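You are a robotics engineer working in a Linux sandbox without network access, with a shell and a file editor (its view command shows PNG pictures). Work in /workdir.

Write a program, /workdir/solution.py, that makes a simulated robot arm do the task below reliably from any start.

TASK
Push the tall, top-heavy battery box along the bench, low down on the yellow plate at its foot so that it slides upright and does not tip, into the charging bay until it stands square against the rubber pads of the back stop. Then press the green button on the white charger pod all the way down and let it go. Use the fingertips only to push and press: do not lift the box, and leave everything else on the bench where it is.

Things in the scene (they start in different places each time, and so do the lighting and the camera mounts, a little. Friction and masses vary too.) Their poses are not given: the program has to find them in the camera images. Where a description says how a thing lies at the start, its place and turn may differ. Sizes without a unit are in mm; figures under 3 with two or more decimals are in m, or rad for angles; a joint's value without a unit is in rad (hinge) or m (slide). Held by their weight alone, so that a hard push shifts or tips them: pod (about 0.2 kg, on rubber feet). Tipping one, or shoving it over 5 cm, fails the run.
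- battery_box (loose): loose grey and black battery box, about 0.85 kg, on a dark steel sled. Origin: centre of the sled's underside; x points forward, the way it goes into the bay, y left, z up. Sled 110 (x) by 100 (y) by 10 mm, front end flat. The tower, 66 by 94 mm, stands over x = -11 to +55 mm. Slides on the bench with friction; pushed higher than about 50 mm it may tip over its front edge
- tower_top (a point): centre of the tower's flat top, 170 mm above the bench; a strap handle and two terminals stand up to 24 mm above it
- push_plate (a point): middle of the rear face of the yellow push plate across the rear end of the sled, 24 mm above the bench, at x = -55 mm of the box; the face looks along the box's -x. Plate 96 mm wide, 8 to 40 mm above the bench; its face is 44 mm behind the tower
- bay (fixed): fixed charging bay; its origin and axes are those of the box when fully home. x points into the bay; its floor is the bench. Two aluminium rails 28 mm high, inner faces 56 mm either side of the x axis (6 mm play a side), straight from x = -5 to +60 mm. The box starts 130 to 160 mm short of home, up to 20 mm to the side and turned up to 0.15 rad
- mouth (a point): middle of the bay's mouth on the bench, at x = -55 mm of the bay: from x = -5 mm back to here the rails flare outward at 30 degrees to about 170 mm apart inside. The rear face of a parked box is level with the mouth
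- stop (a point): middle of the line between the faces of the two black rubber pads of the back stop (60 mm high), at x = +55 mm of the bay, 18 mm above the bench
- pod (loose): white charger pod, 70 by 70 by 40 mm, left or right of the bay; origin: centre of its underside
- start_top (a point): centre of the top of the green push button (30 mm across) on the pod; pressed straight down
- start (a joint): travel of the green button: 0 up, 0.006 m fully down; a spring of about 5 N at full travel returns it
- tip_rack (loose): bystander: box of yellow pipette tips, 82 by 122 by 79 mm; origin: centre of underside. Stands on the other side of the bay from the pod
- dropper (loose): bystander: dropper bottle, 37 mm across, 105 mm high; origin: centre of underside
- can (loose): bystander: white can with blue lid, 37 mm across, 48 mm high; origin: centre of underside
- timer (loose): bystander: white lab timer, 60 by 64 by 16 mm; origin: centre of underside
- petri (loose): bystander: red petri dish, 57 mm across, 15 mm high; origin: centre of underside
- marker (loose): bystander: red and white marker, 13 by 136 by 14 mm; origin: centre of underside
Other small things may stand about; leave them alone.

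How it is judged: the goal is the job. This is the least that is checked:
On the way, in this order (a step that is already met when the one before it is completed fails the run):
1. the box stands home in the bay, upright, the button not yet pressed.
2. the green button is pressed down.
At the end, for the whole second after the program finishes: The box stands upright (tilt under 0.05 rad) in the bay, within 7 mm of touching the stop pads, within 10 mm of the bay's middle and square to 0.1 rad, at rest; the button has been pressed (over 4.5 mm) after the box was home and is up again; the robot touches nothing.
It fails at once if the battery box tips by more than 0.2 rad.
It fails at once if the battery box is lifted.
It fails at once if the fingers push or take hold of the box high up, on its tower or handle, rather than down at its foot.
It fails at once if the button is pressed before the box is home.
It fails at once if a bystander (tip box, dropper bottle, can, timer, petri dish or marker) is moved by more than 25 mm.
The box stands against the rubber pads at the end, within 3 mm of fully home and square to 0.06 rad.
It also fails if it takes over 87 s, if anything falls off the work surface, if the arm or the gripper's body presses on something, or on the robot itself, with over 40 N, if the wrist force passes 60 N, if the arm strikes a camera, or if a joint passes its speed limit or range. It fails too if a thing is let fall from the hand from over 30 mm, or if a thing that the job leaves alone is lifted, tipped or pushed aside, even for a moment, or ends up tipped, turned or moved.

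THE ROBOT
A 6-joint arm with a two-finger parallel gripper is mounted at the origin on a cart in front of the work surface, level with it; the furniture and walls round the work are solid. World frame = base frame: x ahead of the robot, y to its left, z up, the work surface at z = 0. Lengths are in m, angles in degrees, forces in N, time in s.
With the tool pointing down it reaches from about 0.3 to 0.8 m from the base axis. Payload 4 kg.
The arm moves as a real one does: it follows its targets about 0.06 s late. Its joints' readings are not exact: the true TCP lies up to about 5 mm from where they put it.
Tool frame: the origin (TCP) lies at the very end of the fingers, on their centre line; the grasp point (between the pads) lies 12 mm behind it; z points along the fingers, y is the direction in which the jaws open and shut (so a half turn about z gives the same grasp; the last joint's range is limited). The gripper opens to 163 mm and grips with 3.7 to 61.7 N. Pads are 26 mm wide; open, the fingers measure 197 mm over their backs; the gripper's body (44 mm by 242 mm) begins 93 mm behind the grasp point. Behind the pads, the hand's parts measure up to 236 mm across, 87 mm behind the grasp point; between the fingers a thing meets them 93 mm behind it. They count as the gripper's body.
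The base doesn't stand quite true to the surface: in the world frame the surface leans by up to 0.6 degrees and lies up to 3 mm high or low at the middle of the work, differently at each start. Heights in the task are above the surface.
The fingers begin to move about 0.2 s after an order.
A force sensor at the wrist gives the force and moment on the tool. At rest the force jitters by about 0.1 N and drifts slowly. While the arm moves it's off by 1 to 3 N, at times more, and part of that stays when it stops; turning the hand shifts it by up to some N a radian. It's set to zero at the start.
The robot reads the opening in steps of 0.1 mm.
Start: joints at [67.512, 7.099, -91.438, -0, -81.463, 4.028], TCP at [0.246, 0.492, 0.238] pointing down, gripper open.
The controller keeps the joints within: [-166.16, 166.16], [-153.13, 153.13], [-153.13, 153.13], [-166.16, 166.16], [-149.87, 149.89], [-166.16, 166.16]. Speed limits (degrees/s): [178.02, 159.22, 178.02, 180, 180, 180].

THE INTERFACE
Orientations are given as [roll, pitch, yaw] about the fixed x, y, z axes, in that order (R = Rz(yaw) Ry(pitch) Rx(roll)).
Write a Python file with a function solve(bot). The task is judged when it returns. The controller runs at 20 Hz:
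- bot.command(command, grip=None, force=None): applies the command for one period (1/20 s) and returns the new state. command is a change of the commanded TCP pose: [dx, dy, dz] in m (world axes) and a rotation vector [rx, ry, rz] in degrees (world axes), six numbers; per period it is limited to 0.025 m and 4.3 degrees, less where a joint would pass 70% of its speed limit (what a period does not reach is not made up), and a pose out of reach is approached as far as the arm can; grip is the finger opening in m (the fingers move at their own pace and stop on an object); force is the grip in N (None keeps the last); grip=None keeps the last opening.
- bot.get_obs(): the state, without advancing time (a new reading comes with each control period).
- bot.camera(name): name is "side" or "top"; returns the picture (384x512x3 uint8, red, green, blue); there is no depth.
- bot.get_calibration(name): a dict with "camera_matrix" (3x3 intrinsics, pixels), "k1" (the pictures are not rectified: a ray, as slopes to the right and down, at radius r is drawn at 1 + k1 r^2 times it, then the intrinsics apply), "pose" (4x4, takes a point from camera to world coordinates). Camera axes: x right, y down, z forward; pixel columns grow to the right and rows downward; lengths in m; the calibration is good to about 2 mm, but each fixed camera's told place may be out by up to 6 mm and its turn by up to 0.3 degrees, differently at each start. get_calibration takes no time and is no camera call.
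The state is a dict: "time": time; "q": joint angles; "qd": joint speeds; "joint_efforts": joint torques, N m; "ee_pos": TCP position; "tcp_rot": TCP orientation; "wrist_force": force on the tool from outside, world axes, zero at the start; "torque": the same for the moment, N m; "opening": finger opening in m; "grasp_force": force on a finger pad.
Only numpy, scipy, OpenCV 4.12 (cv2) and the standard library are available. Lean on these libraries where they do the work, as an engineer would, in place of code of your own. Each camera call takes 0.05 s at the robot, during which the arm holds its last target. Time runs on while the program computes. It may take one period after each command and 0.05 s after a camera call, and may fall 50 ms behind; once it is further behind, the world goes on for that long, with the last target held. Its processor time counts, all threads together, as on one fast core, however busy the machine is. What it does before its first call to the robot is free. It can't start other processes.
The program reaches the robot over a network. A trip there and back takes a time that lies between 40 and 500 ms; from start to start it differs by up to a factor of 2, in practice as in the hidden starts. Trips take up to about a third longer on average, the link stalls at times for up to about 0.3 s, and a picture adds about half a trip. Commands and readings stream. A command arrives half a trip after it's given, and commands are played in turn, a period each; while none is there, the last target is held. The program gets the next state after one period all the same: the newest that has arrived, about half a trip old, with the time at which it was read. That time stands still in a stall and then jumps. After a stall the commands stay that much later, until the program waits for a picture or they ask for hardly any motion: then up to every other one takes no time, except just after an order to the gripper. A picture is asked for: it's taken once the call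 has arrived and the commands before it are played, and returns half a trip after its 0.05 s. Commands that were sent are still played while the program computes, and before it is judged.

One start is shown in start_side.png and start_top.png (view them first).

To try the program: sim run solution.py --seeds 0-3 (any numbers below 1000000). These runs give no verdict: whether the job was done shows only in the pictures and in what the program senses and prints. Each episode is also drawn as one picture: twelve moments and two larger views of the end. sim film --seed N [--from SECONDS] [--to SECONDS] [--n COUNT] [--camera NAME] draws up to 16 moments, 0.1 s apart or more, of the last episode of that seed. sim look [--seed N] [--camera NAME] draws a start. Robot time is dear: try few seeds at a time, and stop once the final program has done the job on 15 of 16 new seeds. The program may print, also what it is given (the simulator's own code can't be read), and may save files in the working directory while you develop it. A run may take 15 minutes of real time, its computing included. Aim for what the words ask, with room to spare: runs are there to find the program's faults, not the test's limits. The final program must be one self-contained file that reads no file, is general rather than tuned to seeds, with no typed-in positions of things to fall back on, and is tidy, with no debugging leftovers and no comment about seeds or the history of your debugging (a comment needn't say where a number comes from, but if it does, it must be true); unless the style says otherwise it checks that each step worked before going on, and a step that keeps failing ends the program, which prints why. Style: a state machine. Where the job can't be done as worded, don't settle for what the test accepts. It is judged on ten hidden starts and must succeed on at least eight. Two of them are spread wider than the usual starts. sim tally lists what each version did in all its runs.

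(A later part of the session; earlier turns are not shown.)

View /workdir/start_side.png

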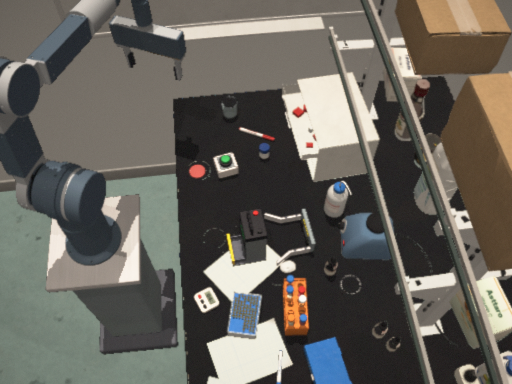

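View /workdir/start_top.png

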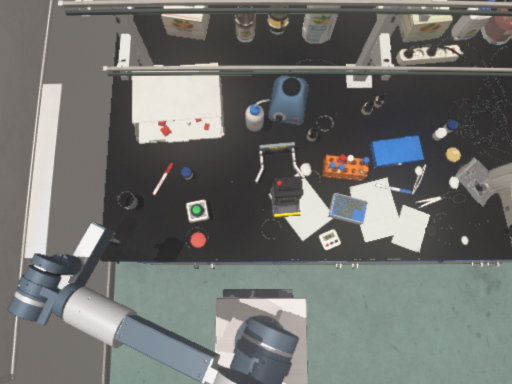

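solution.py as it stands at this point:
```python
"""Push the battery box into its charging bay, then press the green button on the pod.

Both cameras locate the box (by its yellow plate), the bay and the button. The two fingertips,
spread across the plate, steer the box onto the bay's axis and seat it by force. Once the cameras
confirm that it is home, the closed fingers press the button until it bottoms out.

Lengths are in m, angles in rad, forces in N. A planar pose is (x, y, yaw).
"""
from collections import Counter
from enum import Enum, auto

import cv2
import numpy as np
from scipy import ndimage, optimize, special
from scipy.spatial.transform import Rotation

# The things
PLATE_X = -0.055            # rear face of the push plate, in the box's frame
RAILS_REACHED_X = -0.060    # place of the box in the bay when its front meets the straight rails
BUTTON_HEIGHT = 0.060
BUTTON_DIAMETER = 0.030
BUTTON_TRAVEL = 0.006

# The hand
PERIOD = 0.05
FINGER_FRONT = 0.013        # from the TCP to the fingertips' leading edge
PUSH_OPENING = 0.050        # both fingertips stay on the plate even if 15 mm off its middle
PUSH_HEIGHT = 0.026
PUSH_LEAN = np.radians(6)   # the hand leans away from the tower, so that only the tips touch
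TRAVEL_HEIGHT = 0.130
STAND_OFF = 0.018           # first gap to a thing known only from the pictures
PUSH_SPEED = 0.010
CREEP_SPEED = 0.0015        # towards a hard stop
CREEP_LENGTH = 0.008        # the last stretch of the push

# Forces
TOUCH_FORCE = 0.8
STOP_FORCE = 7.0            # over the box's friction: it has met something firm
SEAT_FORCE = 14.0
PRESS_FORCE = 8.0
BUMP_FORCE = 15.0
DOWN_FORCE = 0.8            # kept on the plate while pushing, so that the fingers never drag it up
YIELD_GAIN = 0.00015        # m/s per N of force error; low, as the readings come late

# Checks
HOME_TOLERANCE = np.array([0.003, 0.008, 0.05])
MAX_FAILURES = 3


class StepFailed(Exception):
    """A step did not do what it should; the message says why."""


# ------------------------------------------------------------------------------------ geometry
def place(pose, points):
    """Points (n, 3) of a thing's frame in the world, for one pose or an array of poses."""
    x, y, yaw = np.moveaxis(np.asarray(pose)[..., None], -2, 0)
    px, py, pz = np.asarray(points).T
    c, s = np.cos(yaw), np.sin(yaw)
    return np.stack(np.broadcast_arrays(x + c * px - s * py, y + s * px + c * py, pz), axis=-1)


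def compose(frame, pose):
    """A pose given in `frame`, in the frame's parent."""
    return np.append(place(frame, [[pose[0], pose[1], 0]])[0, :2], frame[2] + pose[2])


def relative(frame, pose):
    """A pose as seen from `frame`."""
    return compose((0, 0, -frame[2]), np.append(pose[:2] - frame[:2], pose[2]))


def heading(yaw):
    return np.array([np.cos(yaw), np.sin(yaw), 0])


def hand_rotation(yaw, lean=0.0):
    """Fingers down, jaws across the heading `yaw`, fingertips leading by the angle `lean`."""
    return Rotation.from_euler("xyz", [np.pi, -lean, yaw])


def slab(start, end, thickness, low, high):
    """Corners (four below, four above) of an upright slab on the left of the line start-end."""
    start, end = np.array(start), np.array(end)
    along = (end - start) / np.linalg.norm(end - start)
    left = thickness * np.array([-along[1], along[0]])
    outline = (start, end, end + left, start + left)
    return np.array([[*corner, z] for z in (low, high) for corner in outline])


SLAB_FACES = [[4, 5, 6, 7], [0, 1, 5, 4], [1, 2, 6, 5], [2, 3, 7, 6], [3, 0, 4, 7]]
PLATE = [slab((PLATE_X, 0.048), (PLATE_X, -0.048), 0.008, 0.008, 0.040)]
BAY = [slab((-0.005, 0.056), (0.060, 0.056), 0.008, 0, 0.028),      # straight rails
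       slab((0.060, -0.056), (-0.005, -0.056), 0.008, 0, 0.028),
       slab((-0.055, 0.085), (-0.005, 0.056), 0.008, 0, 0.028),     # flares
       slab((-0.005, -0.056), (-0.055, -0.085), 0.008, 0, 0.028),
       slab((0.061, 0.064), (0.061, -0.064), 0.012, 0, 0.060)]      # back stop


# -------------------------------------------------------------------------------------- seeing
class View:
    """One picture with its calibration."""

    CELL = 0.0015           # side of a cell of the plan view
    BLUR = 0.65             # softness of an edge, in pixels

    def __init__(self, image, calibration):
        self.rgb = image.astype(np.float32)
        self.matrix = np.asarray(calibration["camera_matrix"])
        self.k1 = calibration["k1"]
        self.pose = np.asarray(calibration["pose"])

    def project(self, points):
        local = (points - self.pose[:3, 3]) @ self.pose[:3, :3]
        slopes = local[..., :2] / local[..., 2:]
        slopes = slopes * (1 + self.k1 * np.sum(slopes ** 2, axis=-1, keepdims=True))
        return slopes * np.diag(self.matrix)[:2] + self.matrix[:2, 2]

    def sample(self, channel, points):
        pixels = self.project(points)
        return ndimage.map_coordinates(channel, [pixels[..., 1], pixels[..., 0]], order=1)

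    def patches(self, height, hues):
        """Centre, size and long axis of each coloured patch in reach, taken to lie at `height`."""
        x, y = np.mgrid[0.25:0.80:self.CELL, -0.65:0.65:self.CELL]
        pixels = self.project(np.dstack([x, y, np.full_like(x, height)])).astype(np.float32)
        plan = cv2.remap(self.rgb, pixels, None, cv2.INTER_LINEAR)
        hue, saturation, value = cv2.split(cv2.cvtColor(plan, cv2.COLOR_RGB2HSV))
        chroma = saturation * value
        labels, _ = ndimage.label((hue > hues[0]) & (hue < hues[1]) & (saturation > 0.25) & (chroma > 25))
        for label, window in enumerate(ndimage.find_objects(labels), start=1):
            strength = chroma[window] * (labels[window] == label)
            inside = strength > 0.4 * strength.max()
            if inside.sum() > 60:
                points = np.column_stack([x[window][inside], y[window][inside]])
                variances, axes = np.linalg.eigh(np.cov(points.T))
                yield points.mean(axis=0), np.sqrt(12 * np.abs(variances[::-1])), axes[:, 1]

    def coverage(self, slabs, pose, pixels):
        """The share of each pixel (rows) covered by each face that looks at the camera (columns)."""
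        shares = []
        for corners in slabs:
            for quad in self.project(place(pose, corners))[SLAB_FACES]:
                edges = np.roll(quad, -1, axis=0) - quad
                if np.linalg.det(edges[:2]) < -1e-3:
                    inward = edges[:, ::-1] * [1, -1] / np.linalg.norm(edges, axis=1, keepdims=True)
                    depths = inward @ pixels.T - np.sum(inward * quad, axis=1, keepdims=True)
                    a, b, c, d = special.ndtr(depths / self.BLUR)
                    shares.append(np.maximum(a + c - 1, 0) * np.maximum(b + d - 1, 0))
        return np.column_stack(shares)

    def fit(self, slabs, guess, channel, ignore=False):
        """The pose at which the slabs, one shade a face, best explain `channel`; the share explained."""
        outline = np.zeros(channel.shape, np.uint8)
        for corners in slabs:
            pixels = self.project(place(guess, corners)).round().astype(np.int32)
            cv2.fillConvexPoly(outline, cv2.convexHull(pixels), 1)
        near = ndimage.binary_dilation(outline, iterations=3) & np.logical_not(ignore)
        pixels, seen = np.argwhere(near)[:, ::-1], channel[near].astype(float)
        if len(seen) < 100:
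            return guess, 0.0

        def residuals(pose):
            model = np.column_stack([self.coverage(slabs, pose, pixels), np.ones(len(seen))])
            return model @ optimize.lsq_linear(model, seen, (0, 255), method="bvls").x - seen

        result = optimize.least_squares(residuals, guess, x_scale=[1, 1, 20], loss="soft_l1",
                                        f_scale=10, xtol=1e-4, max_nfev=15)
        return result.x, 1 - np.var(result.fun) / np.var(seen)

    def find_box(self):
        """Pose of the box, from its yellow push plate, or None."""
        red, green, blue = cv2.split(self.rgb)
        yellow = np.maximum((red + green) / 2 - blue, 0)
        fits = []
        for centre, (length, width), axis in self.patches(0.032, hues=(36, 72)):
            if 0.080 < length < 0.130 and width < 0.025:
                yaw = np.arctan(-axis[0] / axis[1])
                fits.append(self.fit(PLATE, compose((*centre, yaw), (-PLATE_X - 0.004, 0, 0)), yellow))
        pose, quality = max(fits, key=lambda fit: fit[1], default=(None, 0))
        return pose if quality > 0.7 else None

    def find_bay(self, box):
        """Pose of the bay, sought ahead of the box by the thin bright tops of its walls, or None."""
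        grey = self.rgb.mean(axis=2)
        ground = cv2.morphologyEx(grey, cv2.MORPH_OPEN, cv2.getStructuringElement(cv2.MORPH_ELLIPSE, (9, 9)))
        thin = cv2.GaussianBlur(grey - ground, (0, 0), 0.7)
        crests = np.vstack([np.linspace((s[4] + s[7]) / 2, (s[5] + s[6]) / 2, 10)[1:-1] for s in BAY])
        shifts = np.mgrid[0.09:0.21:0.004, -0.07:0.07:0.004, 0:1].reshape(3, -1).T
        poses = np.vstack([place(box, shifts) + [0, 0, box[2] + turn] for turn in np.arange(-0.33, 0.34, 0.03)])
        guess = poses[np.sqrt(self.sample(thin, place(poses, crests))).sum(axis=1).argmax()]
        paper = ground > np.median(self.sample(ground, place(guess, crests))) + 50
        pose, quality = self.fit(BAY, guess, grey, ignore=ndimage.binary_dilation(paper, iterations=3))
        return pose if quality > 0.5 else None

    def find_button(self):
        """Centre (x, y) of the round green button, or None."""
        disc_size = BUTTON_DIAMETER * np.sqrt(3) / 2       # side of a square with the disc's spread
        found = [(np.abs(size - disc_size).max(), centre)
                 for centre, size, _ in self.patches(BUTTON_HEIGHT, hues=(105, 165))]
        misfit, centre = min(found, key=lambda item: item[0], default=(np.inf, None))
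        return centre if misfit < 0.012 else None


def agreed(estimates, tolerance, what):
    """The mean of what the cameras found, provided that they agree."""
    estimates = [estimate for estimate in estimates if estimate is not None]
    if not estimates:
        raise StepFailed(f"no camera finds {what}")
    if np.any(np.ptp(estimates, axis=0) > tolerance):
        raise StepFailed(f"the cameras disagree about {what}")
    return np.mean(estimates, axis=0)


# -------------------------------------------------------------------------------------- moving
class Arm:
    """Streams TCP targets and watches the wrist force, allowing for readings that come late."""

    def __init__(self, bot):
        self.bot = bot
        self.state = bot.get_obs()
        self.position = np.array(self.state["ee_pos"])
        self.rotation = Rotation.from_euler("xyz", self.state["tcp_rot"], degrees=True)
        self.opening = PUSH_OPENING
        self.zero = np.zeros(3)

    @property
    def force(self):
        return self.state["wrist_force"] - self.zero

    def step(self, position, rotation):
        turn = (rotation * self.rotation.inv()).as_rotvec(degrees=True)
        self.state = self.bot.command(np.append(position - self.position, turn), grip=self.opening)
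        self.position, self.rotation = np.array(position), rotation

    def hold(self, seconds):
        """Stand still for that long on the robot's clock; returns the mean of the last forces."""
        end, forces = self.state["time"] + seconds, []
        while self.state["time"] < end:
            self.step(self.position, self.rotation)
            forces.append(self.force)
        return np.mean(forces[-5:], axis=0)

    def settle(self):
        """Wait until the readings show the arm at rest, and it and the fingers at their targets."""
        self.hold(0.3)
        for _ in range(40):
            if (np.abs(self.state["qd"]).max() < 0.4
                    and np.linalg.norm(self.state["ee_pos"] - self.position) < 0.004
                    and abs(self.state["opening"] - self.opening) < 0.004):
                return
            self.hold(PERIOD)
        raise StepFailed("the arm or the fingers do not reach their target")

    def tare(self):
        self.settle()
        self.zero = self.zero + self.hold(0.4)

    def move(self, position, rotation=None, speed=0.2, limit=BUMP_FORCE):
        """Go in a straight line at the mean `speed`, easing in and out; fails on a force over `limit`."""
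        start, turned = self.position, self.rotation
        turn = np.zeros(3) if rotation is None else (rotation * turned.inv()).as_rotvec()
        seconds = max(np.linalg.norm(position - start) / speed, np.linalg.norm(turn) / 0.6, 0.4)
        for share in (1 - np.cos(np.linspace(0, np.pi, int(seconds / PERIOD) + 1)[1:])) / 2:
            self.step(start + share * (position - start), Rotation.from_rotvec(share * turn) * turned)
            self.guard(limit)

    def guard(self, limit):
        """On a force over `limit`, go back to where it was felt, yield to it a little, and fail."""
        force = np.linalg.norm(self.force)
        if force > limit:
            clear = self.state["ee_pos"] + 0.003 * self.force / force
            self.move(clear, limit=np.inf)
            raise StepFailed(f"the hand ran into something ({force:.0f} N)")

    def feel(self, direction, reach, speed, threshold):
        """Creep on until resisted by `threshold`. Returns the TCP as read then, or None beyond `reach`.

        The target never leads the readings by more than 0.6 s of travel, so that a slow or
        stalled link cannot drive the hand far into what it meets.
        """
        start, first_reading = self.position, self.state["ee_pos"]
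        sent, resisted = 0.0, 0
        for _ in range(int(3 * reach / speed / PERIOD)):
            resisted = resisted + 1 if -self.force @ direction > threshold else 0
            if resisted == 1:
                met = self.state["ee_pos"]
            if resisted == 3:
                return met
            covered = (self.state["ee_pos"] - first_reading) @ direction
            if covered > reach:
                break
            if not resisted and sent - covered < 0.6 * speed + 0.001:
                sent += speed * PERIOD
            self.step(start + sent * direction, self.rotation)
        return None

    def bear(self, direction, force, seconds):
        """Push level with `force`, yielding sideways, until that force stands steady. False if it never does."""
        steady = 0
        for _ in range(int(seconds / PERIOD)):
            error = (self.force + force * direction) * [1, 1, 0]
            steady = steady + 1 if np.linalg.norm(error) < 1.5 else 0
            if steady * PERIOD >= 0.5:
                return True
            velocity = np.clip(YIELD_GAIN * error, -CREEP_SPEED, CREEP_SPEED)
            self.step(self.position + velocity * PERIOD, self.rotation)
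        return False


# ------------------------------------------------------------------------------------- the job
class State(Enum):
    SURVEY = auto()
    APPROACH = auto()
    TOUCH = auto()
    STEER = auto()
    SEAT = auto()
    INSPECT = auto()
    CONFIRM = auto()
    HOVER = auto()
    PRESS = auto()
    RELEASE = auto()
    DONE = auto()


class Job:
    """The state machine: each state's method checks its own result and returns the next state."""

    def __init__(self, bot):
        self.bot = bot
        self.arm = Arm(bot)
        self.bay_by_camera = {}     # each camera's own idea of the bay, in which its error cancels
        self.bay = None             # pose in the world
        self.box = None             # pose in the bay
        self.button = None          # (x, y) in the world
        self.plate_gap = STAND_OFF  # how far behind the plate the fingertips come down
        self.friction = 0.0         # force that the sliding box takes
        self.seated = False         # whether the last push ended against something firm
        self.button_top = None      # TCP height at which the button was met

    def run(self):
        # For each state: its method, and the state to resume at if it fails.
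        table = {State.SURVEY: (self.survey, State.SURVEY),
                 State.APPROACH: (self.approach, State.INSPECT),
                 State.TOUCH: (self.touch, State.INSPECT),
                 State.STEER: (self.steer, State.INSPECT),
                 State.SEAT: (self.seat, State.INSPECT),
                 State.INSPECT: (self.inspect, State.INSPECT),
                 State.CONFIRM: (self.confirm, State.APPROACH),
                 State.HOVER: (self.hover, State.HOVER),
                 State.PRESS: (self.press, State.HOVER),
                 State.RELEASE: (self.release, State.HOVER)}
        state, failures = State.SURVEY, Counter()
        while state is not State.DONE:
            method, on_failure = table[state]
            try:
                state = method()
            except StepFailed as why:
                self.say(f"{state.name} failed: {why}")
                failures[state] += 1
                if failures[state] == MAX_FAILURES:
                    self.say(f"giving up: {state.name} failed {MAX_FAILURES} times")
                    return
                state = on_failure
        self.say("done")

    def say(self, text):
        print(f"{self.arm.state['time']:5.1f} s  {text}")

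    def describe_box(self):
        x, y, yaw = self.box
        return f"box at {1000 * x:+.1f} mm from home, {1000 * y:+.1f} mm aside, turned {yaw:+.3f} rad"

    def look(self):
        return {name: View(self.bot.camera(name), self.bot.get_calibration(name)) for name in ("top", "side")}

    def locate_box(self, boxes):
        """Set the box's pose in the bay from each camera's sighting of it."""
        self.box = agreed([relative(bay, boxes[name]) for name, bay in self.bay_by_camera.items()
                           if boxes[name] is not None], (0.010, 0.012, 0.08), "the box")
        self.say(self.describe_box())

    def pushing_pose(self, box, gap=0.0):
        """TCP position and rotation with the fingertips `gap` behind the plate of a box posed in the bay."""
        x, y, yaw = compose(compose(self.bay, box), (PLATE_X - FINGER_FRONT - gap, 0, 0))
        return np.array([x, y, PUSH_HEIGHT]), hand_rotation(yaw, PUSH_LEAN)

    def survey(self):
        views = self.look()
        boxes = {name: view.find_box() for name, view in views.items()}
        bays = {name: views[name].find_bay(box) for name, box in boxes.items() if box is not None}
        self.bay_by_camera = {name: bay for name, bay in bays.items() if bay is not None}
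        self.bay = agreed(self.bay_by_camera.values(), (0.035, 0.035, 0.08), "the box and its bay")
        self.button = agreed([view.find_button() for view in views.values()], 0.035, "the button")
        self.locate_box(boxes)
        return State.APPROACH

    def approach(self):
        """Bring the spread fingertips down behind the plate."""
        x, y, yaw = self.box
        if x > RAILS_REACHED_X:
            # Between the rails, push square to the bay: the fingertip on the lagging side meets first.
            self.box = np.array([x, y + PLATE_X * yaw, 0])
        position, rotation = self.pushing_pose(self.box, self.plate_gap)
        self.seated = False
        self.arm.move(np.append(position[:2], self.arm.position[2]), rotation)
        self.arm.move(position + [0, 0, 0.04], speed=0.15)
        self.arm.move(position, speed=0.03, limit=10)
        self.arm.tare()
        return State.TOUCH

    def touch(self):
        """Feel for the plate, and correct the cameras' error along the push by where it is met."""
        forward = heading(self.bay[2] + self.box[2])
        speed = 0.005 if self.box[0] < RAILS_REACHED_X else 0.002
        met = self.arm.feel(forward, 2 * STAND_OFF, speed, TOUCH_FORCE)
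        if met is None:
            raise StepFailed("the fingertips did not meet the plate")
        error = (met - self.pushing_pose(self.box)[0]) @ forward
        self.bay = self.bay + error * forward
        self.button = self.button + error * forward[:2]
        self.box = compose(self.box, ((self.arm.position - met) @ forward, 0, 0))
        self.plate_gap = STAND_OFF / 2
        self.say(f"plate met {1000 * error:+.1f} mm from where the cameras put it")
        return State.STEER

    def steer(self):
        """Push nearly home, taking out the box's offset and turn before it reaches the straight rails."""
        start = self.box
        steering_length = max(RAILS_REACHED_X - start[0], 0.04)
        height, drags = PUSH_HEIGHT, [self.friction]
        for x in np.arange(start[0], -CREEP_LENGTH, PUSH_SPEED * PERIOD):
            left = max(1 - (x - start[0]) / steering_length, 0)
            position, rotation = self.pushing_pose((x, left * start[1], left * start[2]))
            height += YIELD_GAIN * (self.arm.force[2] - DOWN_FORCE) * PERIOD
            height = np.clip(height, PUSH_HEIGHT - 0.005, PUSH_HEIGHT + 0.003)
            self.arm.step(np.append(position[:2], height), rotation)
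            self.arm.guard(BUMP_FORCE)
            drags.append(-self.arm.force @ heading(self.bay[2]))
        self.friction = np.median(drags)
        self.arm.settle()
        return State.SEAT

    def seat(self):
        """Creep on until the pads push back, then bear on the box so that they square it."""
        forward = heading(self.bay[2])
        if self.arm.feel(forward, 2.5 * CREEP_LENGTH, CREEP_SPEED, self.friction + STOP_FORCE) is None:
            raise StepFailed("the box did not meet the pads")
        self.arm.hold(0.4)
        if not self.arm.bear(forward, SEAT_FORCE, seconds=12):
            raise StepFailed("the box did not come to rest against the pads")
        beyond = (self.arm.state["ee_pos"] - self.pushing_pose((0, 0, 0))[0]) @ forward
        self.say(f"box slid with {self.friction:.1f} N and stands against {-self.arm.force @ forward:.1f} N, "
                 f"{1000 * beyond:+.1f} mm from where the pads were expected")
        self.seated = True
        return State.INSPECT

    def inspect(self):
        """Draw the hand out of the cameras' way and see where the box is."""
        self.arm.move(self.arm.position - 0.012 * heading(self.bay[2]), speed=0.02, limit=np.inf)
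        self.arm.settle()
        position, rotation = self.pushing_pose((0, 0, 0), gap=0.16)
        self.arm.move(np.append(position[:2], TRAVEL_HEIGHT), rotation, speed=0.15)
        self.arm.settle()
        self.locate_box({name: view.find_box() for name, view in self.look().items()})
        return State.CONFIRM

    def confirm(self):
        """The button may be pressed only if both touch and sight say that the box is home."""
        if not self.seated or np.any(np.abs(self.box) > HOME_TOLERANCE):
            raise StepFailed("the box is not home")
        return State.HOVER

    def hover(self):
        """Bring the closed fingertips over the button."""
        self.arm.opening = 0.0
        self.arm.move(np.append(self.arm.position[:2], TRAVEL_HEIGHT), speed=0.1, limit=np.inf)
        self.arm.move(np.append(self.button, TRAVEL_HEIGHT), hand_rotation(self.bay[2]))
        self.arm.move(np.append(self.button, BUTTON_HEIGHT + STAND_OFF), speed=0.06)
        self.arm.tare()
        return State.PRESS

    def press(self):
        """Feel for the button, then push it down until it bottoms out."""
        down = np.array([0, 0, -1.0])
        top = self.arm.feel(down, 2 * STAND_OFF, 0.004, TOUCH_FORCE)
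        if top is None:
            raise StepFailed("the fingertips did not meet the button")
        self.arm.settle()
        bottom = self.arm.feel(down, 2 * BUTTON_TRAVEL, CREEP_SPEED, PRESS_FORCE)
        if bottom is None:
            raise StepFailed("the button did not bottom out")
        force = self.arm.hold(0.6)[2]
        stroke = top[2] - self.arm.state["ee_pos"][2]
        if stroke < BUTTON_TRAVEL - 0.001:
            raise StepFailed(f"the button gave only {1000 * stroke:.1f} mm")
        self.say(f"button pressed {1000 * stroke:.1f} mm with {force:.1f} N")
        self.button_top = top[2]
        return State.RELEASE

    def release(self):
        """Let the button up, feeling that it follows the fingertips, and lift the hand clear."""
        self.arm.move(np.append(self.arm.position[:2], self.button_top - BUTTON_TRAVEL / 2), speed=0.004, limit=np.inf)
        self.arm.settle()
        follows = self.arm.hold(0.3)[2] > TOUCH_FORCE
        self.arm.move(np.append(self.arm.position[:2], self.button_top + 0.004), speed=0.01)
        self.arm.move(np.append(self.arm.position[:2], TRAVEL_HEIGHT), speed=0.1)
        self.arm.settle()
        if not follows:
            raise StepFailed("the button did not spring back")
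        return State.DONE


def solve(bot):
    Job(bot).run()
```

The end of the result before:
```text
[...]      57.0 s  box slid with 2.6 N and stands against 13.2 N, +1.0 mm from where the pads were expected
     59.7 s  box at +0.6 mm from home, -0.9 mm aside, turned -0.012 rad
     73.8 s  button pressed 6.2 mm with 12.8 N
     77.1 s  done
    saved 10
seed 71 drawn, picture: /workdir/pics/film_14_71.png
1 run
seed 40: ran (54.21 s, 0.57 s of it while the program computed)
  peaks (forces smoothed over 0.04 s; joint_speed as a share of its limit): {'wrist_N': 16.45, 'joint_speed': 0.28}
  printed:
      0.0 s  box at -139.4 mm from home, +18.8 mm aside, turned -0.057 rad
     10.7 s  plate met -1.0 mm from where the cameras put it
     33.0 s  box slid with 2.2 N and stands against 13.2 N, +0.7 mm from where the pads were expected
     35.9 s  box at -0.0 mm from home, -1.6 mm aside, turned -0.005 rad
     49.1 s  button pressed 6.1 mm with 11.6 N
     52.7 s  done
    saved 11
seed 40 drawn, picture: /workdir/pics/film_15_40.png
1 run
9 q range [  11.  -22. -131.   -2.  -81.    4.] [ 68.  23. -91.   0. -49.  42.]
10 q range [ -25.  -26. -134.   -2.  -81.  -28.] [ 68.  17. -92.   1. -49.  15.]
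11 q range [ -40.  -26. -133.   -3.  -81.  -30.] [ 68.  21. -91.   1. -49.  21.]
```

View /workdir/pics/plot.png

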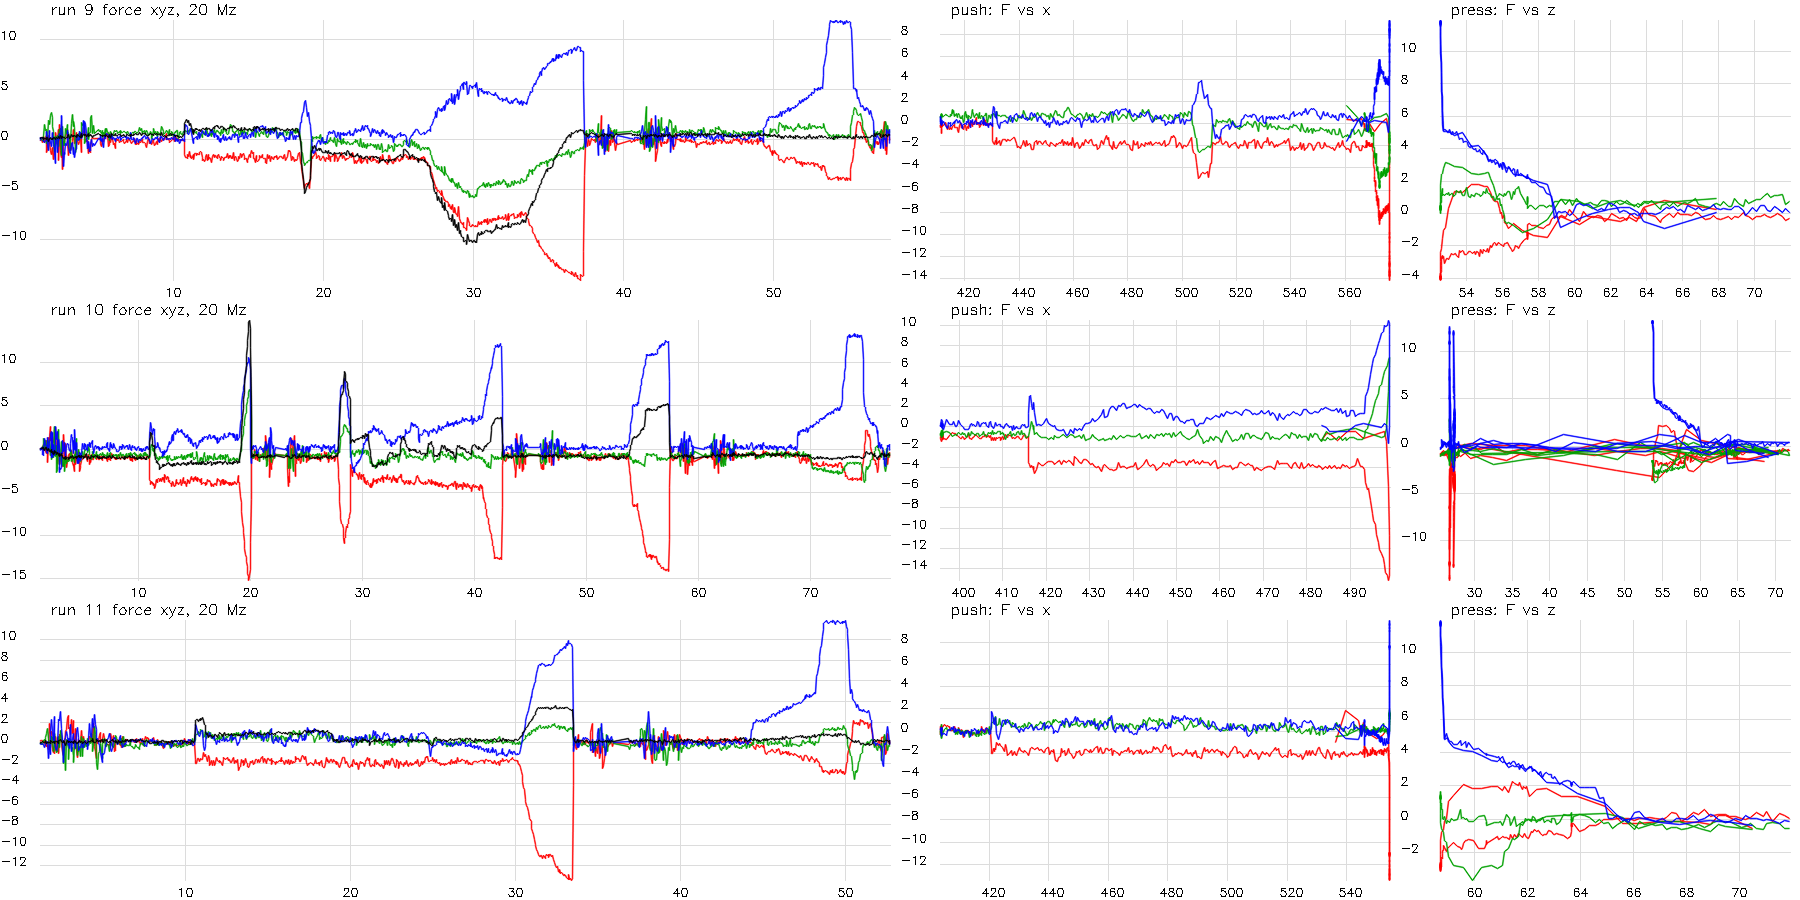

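```bash
cd /workdir; python3 - <<'E'
s=open('solution.py').read()
def rep(a,b):
    global s
    assert s.count(a)==1,a
    s=s.replace(a,b)
rep("""        self.arm.move(self.arm.position - 0.012 * heading(self.bay[2]), speed=0.02, limit=np.inf)
        self.arm.settle()
        position, rotation = self.pushing_pose((0, 0, 0), gap=0.16)
        self.arm.move(np.append(position[:2], TRAVEL_HEIGHT), rotation, speed=0.15)
""","""        back = -heading(self.bay[2])
        self.arm.move(self.arm.position + 0.012 * back, speed=0.02, limit=np.inf)
        self.arm.settle()
        x, y, _ = self.arm.position + 0.15 * back
        self.arm.move(np.array([max(x, NEAREST_X), y, TRAVEL_HEIGHT]), speed=0.15)
""")
rep("""TRAVEL_HEIGHT = 0.130
""","""TRAVEL_HEIGHT = 0.130       # of the fingertips, over the bystanders
NEAREST_X = 0.310           # the arm draws in no further than this
""")
rep("PUSH_OPENING = 0.050        # both fingertips stay on the plate even if 15 mm off its middle","PUSH_OPENING = 0.050        # wide enough to steer, with both fingertips well on the plate")
rep("""        self.arm.move(np.append(self.arm.position[:2], TRAVEL_HEIGHT), speed=0.1, limit=np.inf)
""","""        self.arm.rise_to(TRAVEL_HEIGHT, speed=0.1, limit=np.inf)
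""")
rep("self.arm.move(np.append(self.arm.position[:2], self.button_top - BUTTON_TRAVEL / 2), speed=0.004, limit=np.inf)","self.arm.rise_to(self.button_top - BUTTON_TRAVEL / 2, speed=0.004, limit=np.inf)")
rep("self.arm.move(np.append(self.arm.position[:2], self.button_top + 0.004), speed=0.01)","self.arm.rise_to(self.button_top + 0.004, speed=0.01)")
rep("self.arm.move(np.append(self.arm.position[:2], TRAVEL_HEIGHT), speed=0.1)","self.arm.rise_to(TRAVEL_HEIGHT, speed=0.1)")
rep("""    def guard(self, limit):""","""    def rise_to(self, height, speed, limit=BUMP_FORCE):
        self.move(np.append(self.position[:2], height), speed=speed, limit=limit)

    def guard(self, limit):""")
rep("The target never leads the readings by more than 0.6 s of travel, so that a slow or\n        stalled link cannot drive the hand far into what it meets.","The target leads the readings by no more than 1 mm plus 0.6 s of travel, so that a slow\n        or stalled link cannot drive the hand far into what it meets.")
rep("""    def survey(self):
""",'''    def survey(self):
        """Find the box, the bay and the button while the arm is out of the way."""
''')
open('solution.py','w').write(s)
E
awk 'length>115' solution.py; sed -n 1,50p solution.py; sed -n 185,500p solution.py; sim run solution.py --seeds 5000-5003
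```

```text
"""Push the battery box into its charging bay, then press the green button on the pod.

Both cameras locate the box (by its yellow plate), the bay and the button. The two fingertips,
spread across the plate, steer the box onto the bay's axis and seat it by force. Once the cameras
confirm that it is home, the closed fingers press the button until it bottoms out.

Lengths are in m, angles in rad, forces in N. A planar pose is (x, y, yaw).
"""
from collections import Counter
from enum import Enum, auto

import cv2
import numpy as np
from scipy import ndimage, optimize, special
from scipy.spatial.transform import Rotation

# The things
PLATE_X = -0.055            # rear face of the push plate, in the box's frame
RAILS_REACHED_X = -0.060    # place of the box in the bay when its front meets the straight rails
BUTTON_HEIGHT = 0.060
BUTTON_DIAMETER = 0.030
BUTTON_TRAVEL = 0.006

# The hand
PERIOD = 0.05
FINGER_FRONT = 0.013        # from the TCP to the fingertips' leading edge
PUSH_OPENING = 0.050        # wide enough to steer, with both fingertips well on the plate
PUSH_HEIGHT = 0.026
PUSH_LEAN = np.radians(6)   # the hand leans away from the tower, so that only the tips touch
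TRAVEL_HEIGHT = 0.130       # of the fingertips, over the bystanders
NEAREST_X = 0.310           # the arm draws in no further than this
STAND_OFF = 0.018           # first gap to a thing known only from the pictures
PUSH_SPEED = 0.010
CREEP_SPEED = 0.0015        # towards a hard stop
CREEP_LENGTH = 0.008        # the last stretch of the push

# Forces
TOUCH_FORCE = 0.8
STOP_FORCE = 7.0            # over the box's friction: it has met something firm
SEAT_FORCE = 14.0
PRESS_FORCE = 8.0
BUMP_FORCE = 15.0
DOWN_FORCE = 0.8            # kept on the plate while pushing, so that the fingers never drag it up
YIELD_GAIN = 0.00015        # m/s per N of force error; low, as the readings come late

# Checks
HOME_TOLERANCE = np.array([0.003, 0.008, 0.05])
MAX_FAILURES = 3


        """Pose of the bay, sought ahead of the box by the thin bright tops of its walls, or None."""
        grey = self.rgb.mean(axis=2)
        ground = cv2.morphologyEx(grey, cv2.MORPH_OPEN, cv2.getStructuringElement(cv2.MORPH_ELLIPSE, (9, 9)))
        thin = cv2.GaussianBlur(grey - ground, (0, 0), 0.7)
        crests = np.vstack([np.linspace((s[4] + s[7]) / 2, (s[5] + s[6]) / 2, 10)[1:-1] for s in BAY])
        shifts = np.mgrid[0.09:0.21:0.004, -0.07:0.07:0.004, 0:1].reshape(3, -1).T
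        poses = np.vstack([place(box, shifts) + [0, 0, box[2] + turn] for turn in np.arange(-0.33, 0.34, 0.03)])
        guess = poses[np.sqrt(self.sample(thin, place(poses, crests))).sum(axis=1).argmax()]
        paper = ground > np.median(self.sample(ground, place(guess, crests))) + 50
        pose, quality = self.fit(BAY, guess, grey, ignore=ndimage.binary_dilation(paper, iterations=3))
        return pose if quality > 0.5 else None

    def find_button(self):
        """Centre (x, y) of the round green button, or None."""
        disc_size = BUTTON_DIAMETER * np.sqrt(3) / 2       # side of a square with the disc's spread
        found = [(np.abs(size - disc_size).max(), centre)
                 for centre, size, _ in self.patches(BUTTON_HEIGHT, hues=(105, 165))]
        misfit, centre = min(found, key=lambda item: item[0], default=(np.inf, None))
        return centre if misfit < 0.012 else None


def agreed(estimates, tolerance, what):
    """The mean of what the cameras found, provided that they agree."""
    estimates = [estimate for estimate in estimates if estimate is not None]
    if not estimates:
        raise StepFailed(f"no camera finds {what}")
    if np.any(np.ptp(estimates, axis=0) > tolerance):
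        raise StepFailed(f"the cameras disagree about {what}")
    return np.mean(estimates, axis=0)


# -------------------------------------------------------------------------------------- moving
class Arm:
    """Streams TCP targets and watches the wrist force, allowing for readings that come late."""

    def __init__(self, bot):
        self.bot = bot
        self.state = bot.get_obs()
        self.position = np.array(self.state["ee_pos"])
        self.rotation = Rotation.from_euler("xyz", self.state["tcp_rot"], degrees=True)
        self.opening = PUSH_OPENING
        self.zero = np.zeros(3)

    @property
    def force(self):
        return self.state["wrist_force"] - self.zero

    def step(self, position, rotation):
        turn = (rotation * self.rotation.inv()).as_rotvec(degrees=True)
        self.state = self.bot.command(np.append(position - self.position, turn), grip=self.opening)
        self.position, self.rotation = np.array(position), rotation

    def hold(self, seconds):
        """Stand still for that long on the robot's clock; returns the mean of the last forces."""
        end, forces = self.state["time"] + seconds, []
        while self.state["time"] < end:
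            self.step(self.position, self.rotation)
            forces.append(self.force)
        return np.mean(forces[-5:], axis=0)

    def settle(self):
        """Wait until the readings show the arm at rest, and it and the fingers at their targets."""
        self.hold(0.3)
        for _ in range(40):
            if (np.abs(self.state["qd"]).max() < 0.4
                    and np.linalg.norm(self.state["ee_pos"] - self.position) < 0.004
                    and abs(self.state["opening"] - self.opening) < 0.004):
                return
            self.hold(PERIOD)
        raise StepFailed("the arm or the fingers do not reach their target")

    def tare(self):
        self.settle()
        self.zero = self.zero + self.hold(0.4)

    def move(self, position, rotation=None, speed=0.2, limit=BUMP_FORCE):
        """Go in a straight line at the mean `speed`, easing in and out; fails on a force over `limit`."""
        start, turned = self.position, self.rotation
        turn = np.zeros(3) if rotation is None else (rotation * turned.inv()).as_rotvec()
        seconds = max(np.linalg.norm(position - start) / speed, np.linalg.norm(turn) / 0.6, 0.4)
        for share in (1 - np.cos(np.linspace(0, np.pi, int(seconds / PERIOD) + 1)[1:])) / 2:
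            self.step(start + share * (position - start), Rotation.from_rotvec(share * turn) * turned)
            self.guard(limit)

    def rise_to(self, height, speed, limit=BUMP_FORCE):
        self.move(np.append(self.position[:2], height), speed=speed, limit=limit)

    def guard(self, limit):
        """On a force over `limit`, go back to where it was felt, yield to it a little, and fail."""
        force = np.linalg.norm(self.force)
        if force > limit:
            clear = self.state["ee_pos"] + 0.003 * self.force / force
            self.move(clear, limit=np.inf)
            raise StepFailed(f"the hand ran into something ({force:.0f} N)")

    def feel(self, direction, reach, speed, threshold):
        """Creep on until resisted by `threshold`. Returns the TCP as read then, or None beyond `reach`.

        The target leads the readings by no more than 1 mm plus 0.6 s of travel, so that a slow
        or stalled link cannot drive the hand far into what it meets.
        """
        start, first_reading = self.position, self.state["ee_pos"]
        sent, resisted = 0.0, 0
        for _ in range(int(3 * reach / speed / PERIOD)):
            resisted = resisted + 1 if -self.force @ direction > threshold else 0
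            if resisted == 1:
                met = self.state["ee_pos"]
            if resisted == 3:
                return met
            covered = (self.state["ee_pos"] - first_reading) @ direction
            if covered > reach:
                break
            if not resisted and sent - covered < 0.6 * speed + 0.001:
                sent += speed * PERIOD
            self.step(start + sent * direction, self.rotation)
        return None

    def bear(self, direction, force, seconds):
        """Push level with `force`, yielding sideways, until that force stands steady. False if it never does."""
        steady = 0
        for _ in range(int(seconds / PERIOD)):
            error = (self.force + force * direction) * [1, 1, 0]
            steady = steady + 1 if np.linalg.norm(error) < 1.5 else 0
            if steady * PERIOD >= 0.5:
                return True
            velocity = np.clip(YIELD_GAIN * error, -CREEP_SPEED, CREEP_SPEED)
            self.step(self.position + velocity * PERIOD, self.rotation)
        return False


# ------------------------------------------------------------------------------------- the job
class State(Enum):
    SURVEY = auto()
    APPROACH = auto()
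    TOUCH = auto()
    STEER = auto()
    SEAT = auto()
    INSPECT = auto()
    CONFIRM = auto()
    HOVER = auto()
    PRESS = auto()
    RELEASE = auto()
    DONE = auto()


class Job:
    """The state machine: each state's method checks its own result and returns the next state."""

    def __init__(self, bot):
        self.bot = bot
        self.arm = Arm(bot)
        self.bay_by_camera = {}     # each camera's own idea of the bay, in which its error cancels
        self.bay = None             # pose in the world
        self.box = None             # pose in the bay
        self.button = None          # (x, y) in the world
        self.plate_gap = STAND_OFF  # how far behind the plate the fingertips come down
        self.friction = 0.0         # force that the sliding box takes
        self.seated = False         # whether the last push ended against something firm
        self.button_top = None      # TCP height at which the button was met

    def run(self):
        # For each state: its method, and the state to resume at if it fails.
        table = {State.SURVEY: (self.survey, State.SURVEY),
                 State.APPROACH: (self.approach, State.INSPECT),
                 State.TOUCH: (self.touch, State.INSPECT),
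                 State.STEER: (self.steer, State.INSPECT),
                 State.SEAT: (self.seat, State.INSPECT),
                 State.INSPECT: (self.inspect, State.INSPECT),
                 State.CONFIRM: (self.confirm, State.APPROACH),
                 State.HOVER: (self.hover, State.HOVER),
                 State.PRESS: (self.press, State.HOVER),
                 State.RELEASE: (self.release, State.HOVER)}
        state, failures = State.SURVEY, Counter()
        while state is not State.DONE:
            method, on_failure = table[state]
            try:
                state = method()
            except StepFailed as why:
                self.say(f"{state.name} failed: {why}")
                failures[state] += 1
                if failures[state] == MAX_FAILURES:
                    self.say(f"giving up: {state.name} failed {MAX_FAILURES} times")
                    return
                state = on_failure
        self.say("done")

    def say(self, text):
        print(f"{self.arm.state['time']:5.1f} s  {text}")

    def describe_box(self):
        x, y, yaw = self.box
        return f"box at {1000 * x:+.1f} mm from home, {1000 * y:+.1f} mm aside, turned {yaw:+.3f} rad"

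    def look(self):
        return {name: View(self.bot.camera(name), self.bot.get_calibration(name)) for name in ("top", "side")}

    def locate_box(self, boxes):
        """Set the box's pose in the bay from each camera's sighting of it."""
        self.box = agreed([relative(bay, boxes[name]) for name, bay in self.bay_by_camera.items()
                           if boxes[name] is not None], (0.010, 0.012, 0.08), "the box")
        self.say(self.describe_box())

    def pushing_pose(self, box, gap=0.0):
        """TCP position and rotation with the fingertips `gap` behind the plate of a box posed in the bay."""
        x, y, yaw = compose(compose(self.bay, box), (PLATE_X - FINGER_FRONT - gap, 0, 0))
        return np.array([x, y, PUSH_HEIGHT]), hand_rotation(yaw, PUSH_LEAN)

    def survey(self):
        """Find the box, the bay and the button while the arm is out of the way."""
        views = self.look()
        boxes = {name: view.find_box() for name, view in views.items()}
        bays = {name: views[name].find_bay(box) for name, box in boxes.items() if box is not None}
        self.bay_by_camera = {name: bay for name, bay in bays.items() if bay is not None}
        self.bay = agreed(self.bay_by_camera.values(), (0.035, 0.035, 0.08), "the box and its bay")
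        self.button = agreed([view.find_button() for view in views.values()], 0.035, "the button")
        self.locate_box(boxes)
        return State.APPROACH

    def approach(self):
        """Bring the spread fingertips down behind the plate."""
        x, y, yaw = self.box
        if x > RAILS_REACHED_X:
            # Between the rails, push square to the bay: the fingertip on the lagging side meets first.
            self.box = np.array([x, y + PLATE_X * yaw, 0])
        position, rotation = self.pushing_pose(self.box, self.plate_gap)
        self.seated = False
        self.arm.move(np.append(position[:2], self.arm.position[2]), rotation)
        self.arm.move(position + [0, 0, 0.04], speed=0.15)
        self.arm.move(position, speed=0.03, limit=10)
        self.arm.tare()
        return State.TOUCH

    def touch(self):
        """Feel for the plate, and correct the cameras' error along the push by where it is met."""
        forward = heading(self.bay[2] + self.box[2])
        speed = 0.005 if self.box[0] < RAILS_REACHED_X else 0.002
        met = self.arm.feel(forward, 2 * STAND_OFF, speed, TOUCH_FORCE)
        if met is None:
            raise StepFailed("the fingertips did not meet the plate")
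        error = (met - self.pushing_pose(self.box)[0]) @ forward
        self.bay = self.bay + error * forward
        self.button = self.button + error * forward[:2]
        self.box = compose(self.box, ((self.arm.position - met) @ forward, 0, 0))
        self.plate_gap = STAND_OFF / 2
        self.say(f"plate met {1000 * error:+.1f} mm from where the cameras put it")
        return State.STEER

    def steer(self):
        """Push nearly home, taking out the box's offset and turn before it reaches the straight rails."""
        start = self.box
        steering_length = max(RAILS_REACHED_X - start[0], 0.04)
        height, drags = PUSH_HEIGHT, [self.friction]
        for x in np.arange(start[0], -CREEP_LENGTH, PUSH_SPEED * PERIOD):
            left = max(1 - (x - start[0]) / steering_length, 0)
            position, rotation = self.pushing_pose((x, left * start[1], left * start[2]))
            height += YIELD_GAIN * (self.arm.force[2] - DOWN_FORCE) * PERIOD
            height = np.clip(height, PUSH_HEIGHT - 0.005, PUSH_HEIGHT + 0.003)
            self.arm.step(np.append(position[:2], height), rotation)
            self.arm.guard(BUMP_FORCE)
            drags.append(-self.arm.force @ heading(self.bay[2]))
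        self.friction = np.median(drags)
        self.arm.settle()
        return State.SEAT

    def seat(self):
        """Creep on until the pads push back, then bear on the box so that they square it."""
        forward = heading(self.bay[2])
        if self.arm.feel(forward, 2.5 * CREEP_LENGTH, CREEP_SPEED, self.friction + STOP_FORCE) is None:
            raise StepFailed("the box did not meet the pads")
        self.arm.hold(0.4)
        if not self.arm.bear(forward, SEAT_FORCE, seconds=12):
            raise StepFailed("the box did not come to rest against the pads")
        beyond = (self.arm.state["ee_pos"] - self.pushing_pose((0, 0, 0))[0]) @ forward
        self.say(f"box slid with {self.friction:.1f} N and stands against {-self.arm.force @ forward:.1f} N, "
                 f"{1000 * beyond:+.1f} mm from where the pads were expected")
        self.seated = True
        return State.INSPECT

    def inspect(self):
        """Draw the hand out of the cameras' way and see where the box is."""
        back = -heading(self.bay[2])
        self.arm.move(self.arm.position + 0.012 * back, speed=0.02, limit=np.inf)
        self.arm.settle()
        x, y, _ = self.arm.position + 0.15 * back
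        self.arm.move(np.array([max(x, NEAREST_X), y, TRAVEL_HEIGHT]), speed=0.15)
        self.arm.settle()
        self.locate_box({name: view.find_box() for name, view in self.look().items()})
        return State.CONFIRM

    def confirm(self):
        """The button may be pressed only if both touch and sight say that the box is home."""
        if not self.seated or np.any(np.abs(self.box) > HOME_TOLERANCE):
            raise StepFailed("the box is not home")
        return State.HOVER

    def hover(self):
        """Bring the closed fingertips over the button."""
        self.arm.opening = 0.0
        self.arm.rise_to(TRAVEL_HEIGHT, speed=0.1, limit=np.inf)
        self.arm.move(np.append(self.button, TRAVEL_HEIGHT), hand_rotation(self.bay[2]))
        self.arm.move(np.append(self.button, BUTTON_HEIGHT + STAND_OFF), speed=0.06)
        self.arm.tare()
        return State.PRESS

    def press(self):
        """Feel for the button, then push it down until it bottoms out."""
        down = np.array([0, 0, -1.0])
        top = self.arm.feel(down, 2 * STAND_OFF, 0.004, TOUCH_FORCE)
        if top is None:
            raise StepFailed("the fingertips did not meet the button")
        self.arm.settle()
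        bottom = self.arm.feel(down, 2 * BUTTON_TRAVEL, CREEP_SPEED, PRESS_FORCE)
        if bottom is None:
            raise StepFailed("the button did not bottom out")
        force = self.arm.hold(0.6)[2]
        stroke = top[2] - self.arm.state["ee_pos"][2]
seed 5000: ran (55.48 s, 0.59 s of it while the program computed)
  peaks (forces smoothed over 0.04 s; joint_speed as a share of its limit): {'wrist_N': 17.13, 'joint_speed': 0.27}
  printed:
      0.0 s  box at -155.0 mm from home, +0.5 mm aside, turned -0.128 rad
      9.9 s  plate met -4.8 mm from where the cameras put it
     33.9 s  box slid with 2.1 N and stands against 13.2 N, +0.7 mm from where the pads were expected
     36.7 s  box at -0.1 mm from home, -1.5 mm aside, turned -0.002 rad
     50.6 s  button pressed 6.1 mm with 11.9 N
     54.0 s  done
seed 5001: ran (57.09 s, 0.56 s of it while the program computed)
  peaks (forces smoothed over 0.04 s; joint_speed as a share of its limit): {'wrist_N': 17.39, 'joint_speed': 0.28}
  printed:
      0.0 s  box at -136.4 mm from home, +3.5 mm aside, turned -0.063 rad
     11.4 s  plate met +1.3 mm from where the cameras put it
     33.8 s  box slid with 2.3 N and stands against 12.9 N, +1.3 mm from where the pads were expected
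     36.7 s  box at -0.1 mm from home, -1.3 mm aside, turned -0.010 rad
     51.7 s  button pressed 6.1 mm with 12.6 N
     55.5 s  done
seed 5002: ran (55.91 s, 0.62 s of it while the program computed)
  peaks (forces smoothed over 0.04 s; joint_speed as a share of its limit): {'wrist_N': 16.44, 'joint_speed': 0.27}
  printed:
      0.0 s  box at -151.6 mm from home, -8.2 mm aside, turned -0.042 rad
     10.2 s  plate met -3.6 mm from where the cameras put it
     33.6 s  box slid with 1.9 N and stands against 13.0 N, +0.1 mm from where the pads were expected
     36.2 s  box at -0.1 mm from home, -1.5 mm aside, turned -0.005 rad
     50.9 s  button pressed 6.1 mm with 11.0 N
     54.4 s  done
seed 5003: ran (55.16 s, 0.65 s of it while the program computed)
  peaks (forces smoothed over 0.04 s; joint_speed as a share of its limit): {'wrist_N': 16.84, 'joint_speed': 0.27}
  printed:
      0.0 s  box at -147.1 mm from home, +5.8 mm aside, turned +0.038 rad
      9.9 s  plate met -5.5 mm from where the cameras put it
     32.8 s  box slid with 2.3 N and stands against 13.3 N, +0.5 mm from where the pads were expected
     35.5 s  box at +0.5 mm from home, -0.4 mm aside, turned -0.001 rad
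     50.0 s  button pressed 6.1 mm with 12.2 N
     53.6 s  done
seed 5000 drawn, picture: /workdir/pics/film_19_5000.png
seed 5001 drawn, picture: /workdir/pics/film_19_5001.png
seed 5002 drawn, picture: /workdir/pics/film_19_5002.png
seed 5003 drawn, picture: /workdir/pics/film_19_5003.png
4 run
```

View /workdir/pics/film_19_5001.png

```bash
cd /workdir; sim run solution.py --seeds 5004-5009
```

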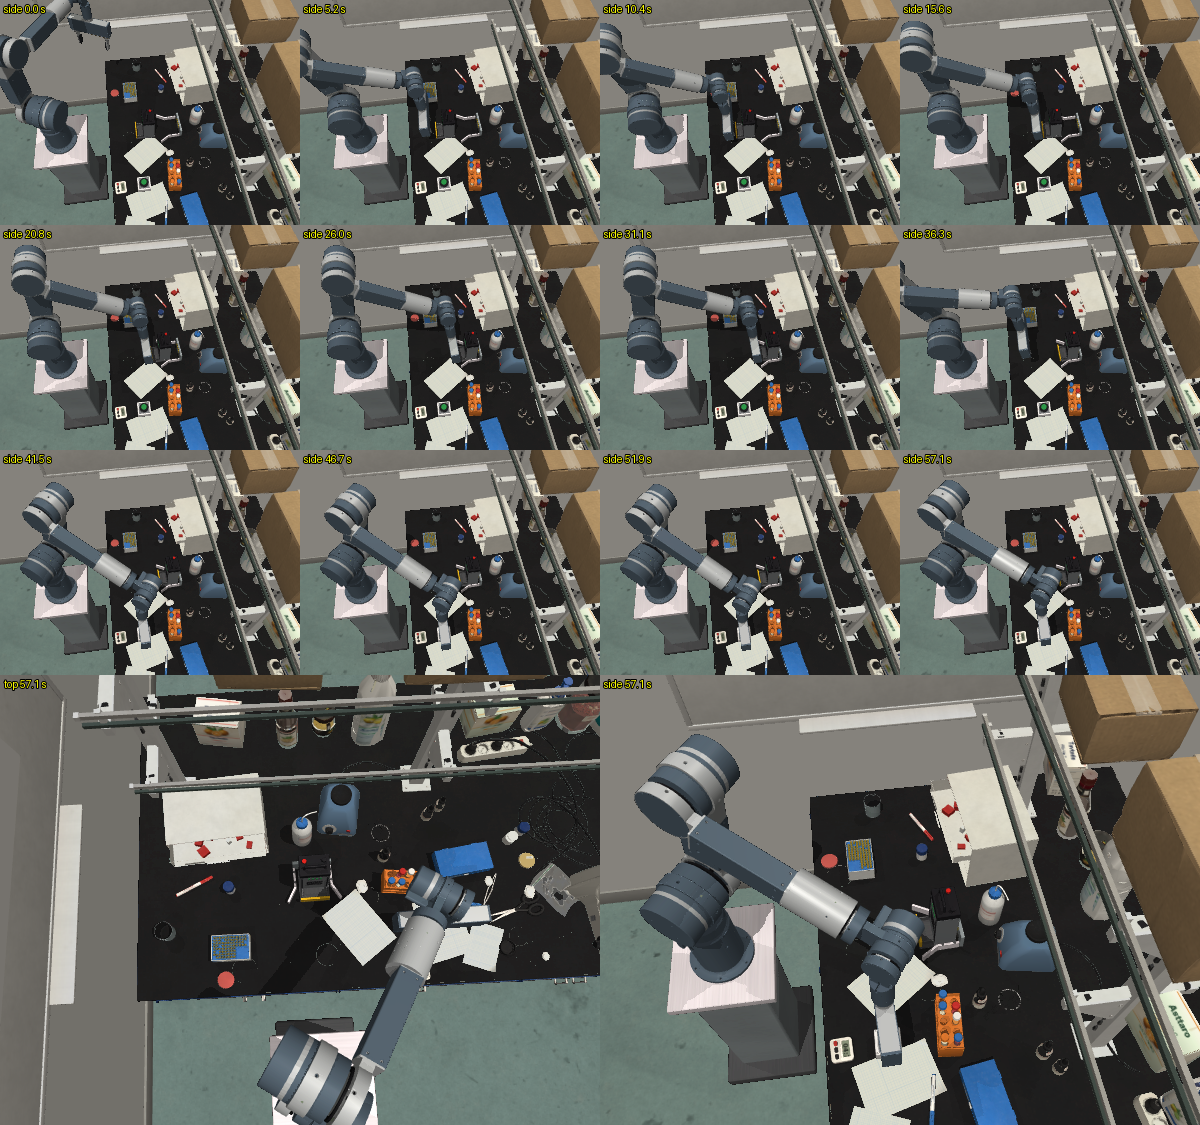

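```text
seed 5004: ran (66.42 s, 0.63 s of it while the program computed)
  peaks (forces smoothed over 0.04 s; joint_speed as a share of its limit): {'wrist_N': 19.62, 'joint_speed': 0.26}
  printed:
      0.0 s  box at -156.4 mm from home, -4.5 mm aside, turned -0.015 rad
     11.6 s  plate met +1.7 mm from where the cameras put it
     43.5 s  box slid with 1.8 N and stands against 14.1 N, +2.0 mm from where the pads were expected
     46.2 s  box at +0.8 mm from home, -1.8 mm aside, turned -0.001 rad
     61.3 s  button pressed 6.1 mm with 12.3 N
     64.8 s  done
seed 5005: ran (52.96 s, 0.62 s of it while the program computed)
  peaks (forces smoothed over 0.04 s; joint_speed as a share of its limit): {'wrist_N': 16.9, 'joint_speed': 0.29}
  printed:
      0.0 s  box at -133.2 mm from home, +1.0 mm aside, turned -0.111 rad
      9.9 s  plate met -2.2 mm from where the cameras put it
     31.1 s  box slid with 1.8 N and stands against 13.2 N, +0.1 mm from where the pads were expected
     33.9 s  box at -0.2 mm from home, -1.6 mm aside, turned -0.003 rad
     47.6 s  button pressed 6.2 mm with 11.6 N
     51.5 s  done
seed 5006: ran (66.42 s, 0.57 s of it while the program computed)
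  peaks (forces smoothed over 0.04 s; joint_speed as a share of its limit): {'wrist_N': 19.89, 'joint_speed': 0.28}
  printed:
      0.0 s  box at -145.3 mm from home, +8.4 mm aside, turned +0.011 rad
     11.4 s  plate met +1.7 mm from where the cameras put it
     44.1 s  box slid with 2.2 N and stands against 12.8 N, +0.8 mm from where the pads were expected
     46.8 s  box at +0.3 mm from home, -1.6 mm aside, turned -0.003 rad
     61.6 s  button pressed 6.2 mm with 10.7 N
     64.9 s  done
seed 5007: ran (57.03 s, 0.73 s of it while the program computed)
  peaks (forces smoothed over 0.04 s; joint_speed as a share of its limit): {'wrist_N': 16.82, 'joint_speed': 0.27}
  printed:
      0.0 s  box at -158.1 mm from home, -18.4 mm aside, turned +0.116 rad
     10.4 s  plate met -2.6 mm from where the cameras put it
     34.8 s  box slid with 2.2 N and stands against 13.5 N, +0.2 mm from where the pads were expected
     37.4 s  box at -0.1 mm from home, -1.5 mm aside, turned -0.010 rad
     51.8 s  button pressed 6.2 mm with 11.0 N
     55.5 s  done
seed 5008: ran (57.58 s, 0.65 s of it while the program computed)
  peaks (forces smoothed over 0.04 s; joint_speed as a share of its limit): {'wrist_N': 18.68, 'joint_speed': 0.27}
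  printed:
      0.0 s  box at -159.8 mm from home, -7.0 mm aside, turned -0.067 rad
     10.9 s  plate met +1.6 mm from where the cameras put it
     35.3 s  box slid with 2.3 N and stands against 13.1 N, +0.7 mm from where the pads were expected
     37.9 s  box at -0.2 mm from home, -0.7 mm aside, turned -0.000 rad
     52.7 s  button pressed 6.1 mm with 11.6 N
     56.1 s  done
seed 5009: ran (55.5 s, 0.7 s of it while the program computed)
  peaks (forces smoothed over 0.04 s; joint_speed as a share of its limit): {'wrist_N': 18.07, 'joint_speed': 0.27}
  printed:
      0.0 s  box at -148.0 mm from home, -15.5 mm aside, turned +0.107 rad
     10.2 s  plate met -4.0 mm from where the cameras put it
     33.1 s  box slid with 1.8 N and stands against 13.1 N, +0.3 mm from where the pads were expected
     36.0 s  box at +0.4 mm from home, -0.6 mm aside, turned -0.003 rad
     50.5 s  button pressed 6.1 mm with 12.2 N
     54.0 s  done
seed 5004 drawn, picture: /workdir/pics/film_25_5004.png
seed 5005 drawn, picture: /workdir/pics/film_25_5005.png
seed 5006 drawn, picture: /workdir/pics/film_25_5006.png
seed 5007 drawn, picture: /workdir/pics/film_25_5007.png
seed 5008 drawn, picture: /workdir/pics/film_25_5008.png
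seed 5009 drawn, picture: /workdir/pics/film_25_5009.png
6 run
```

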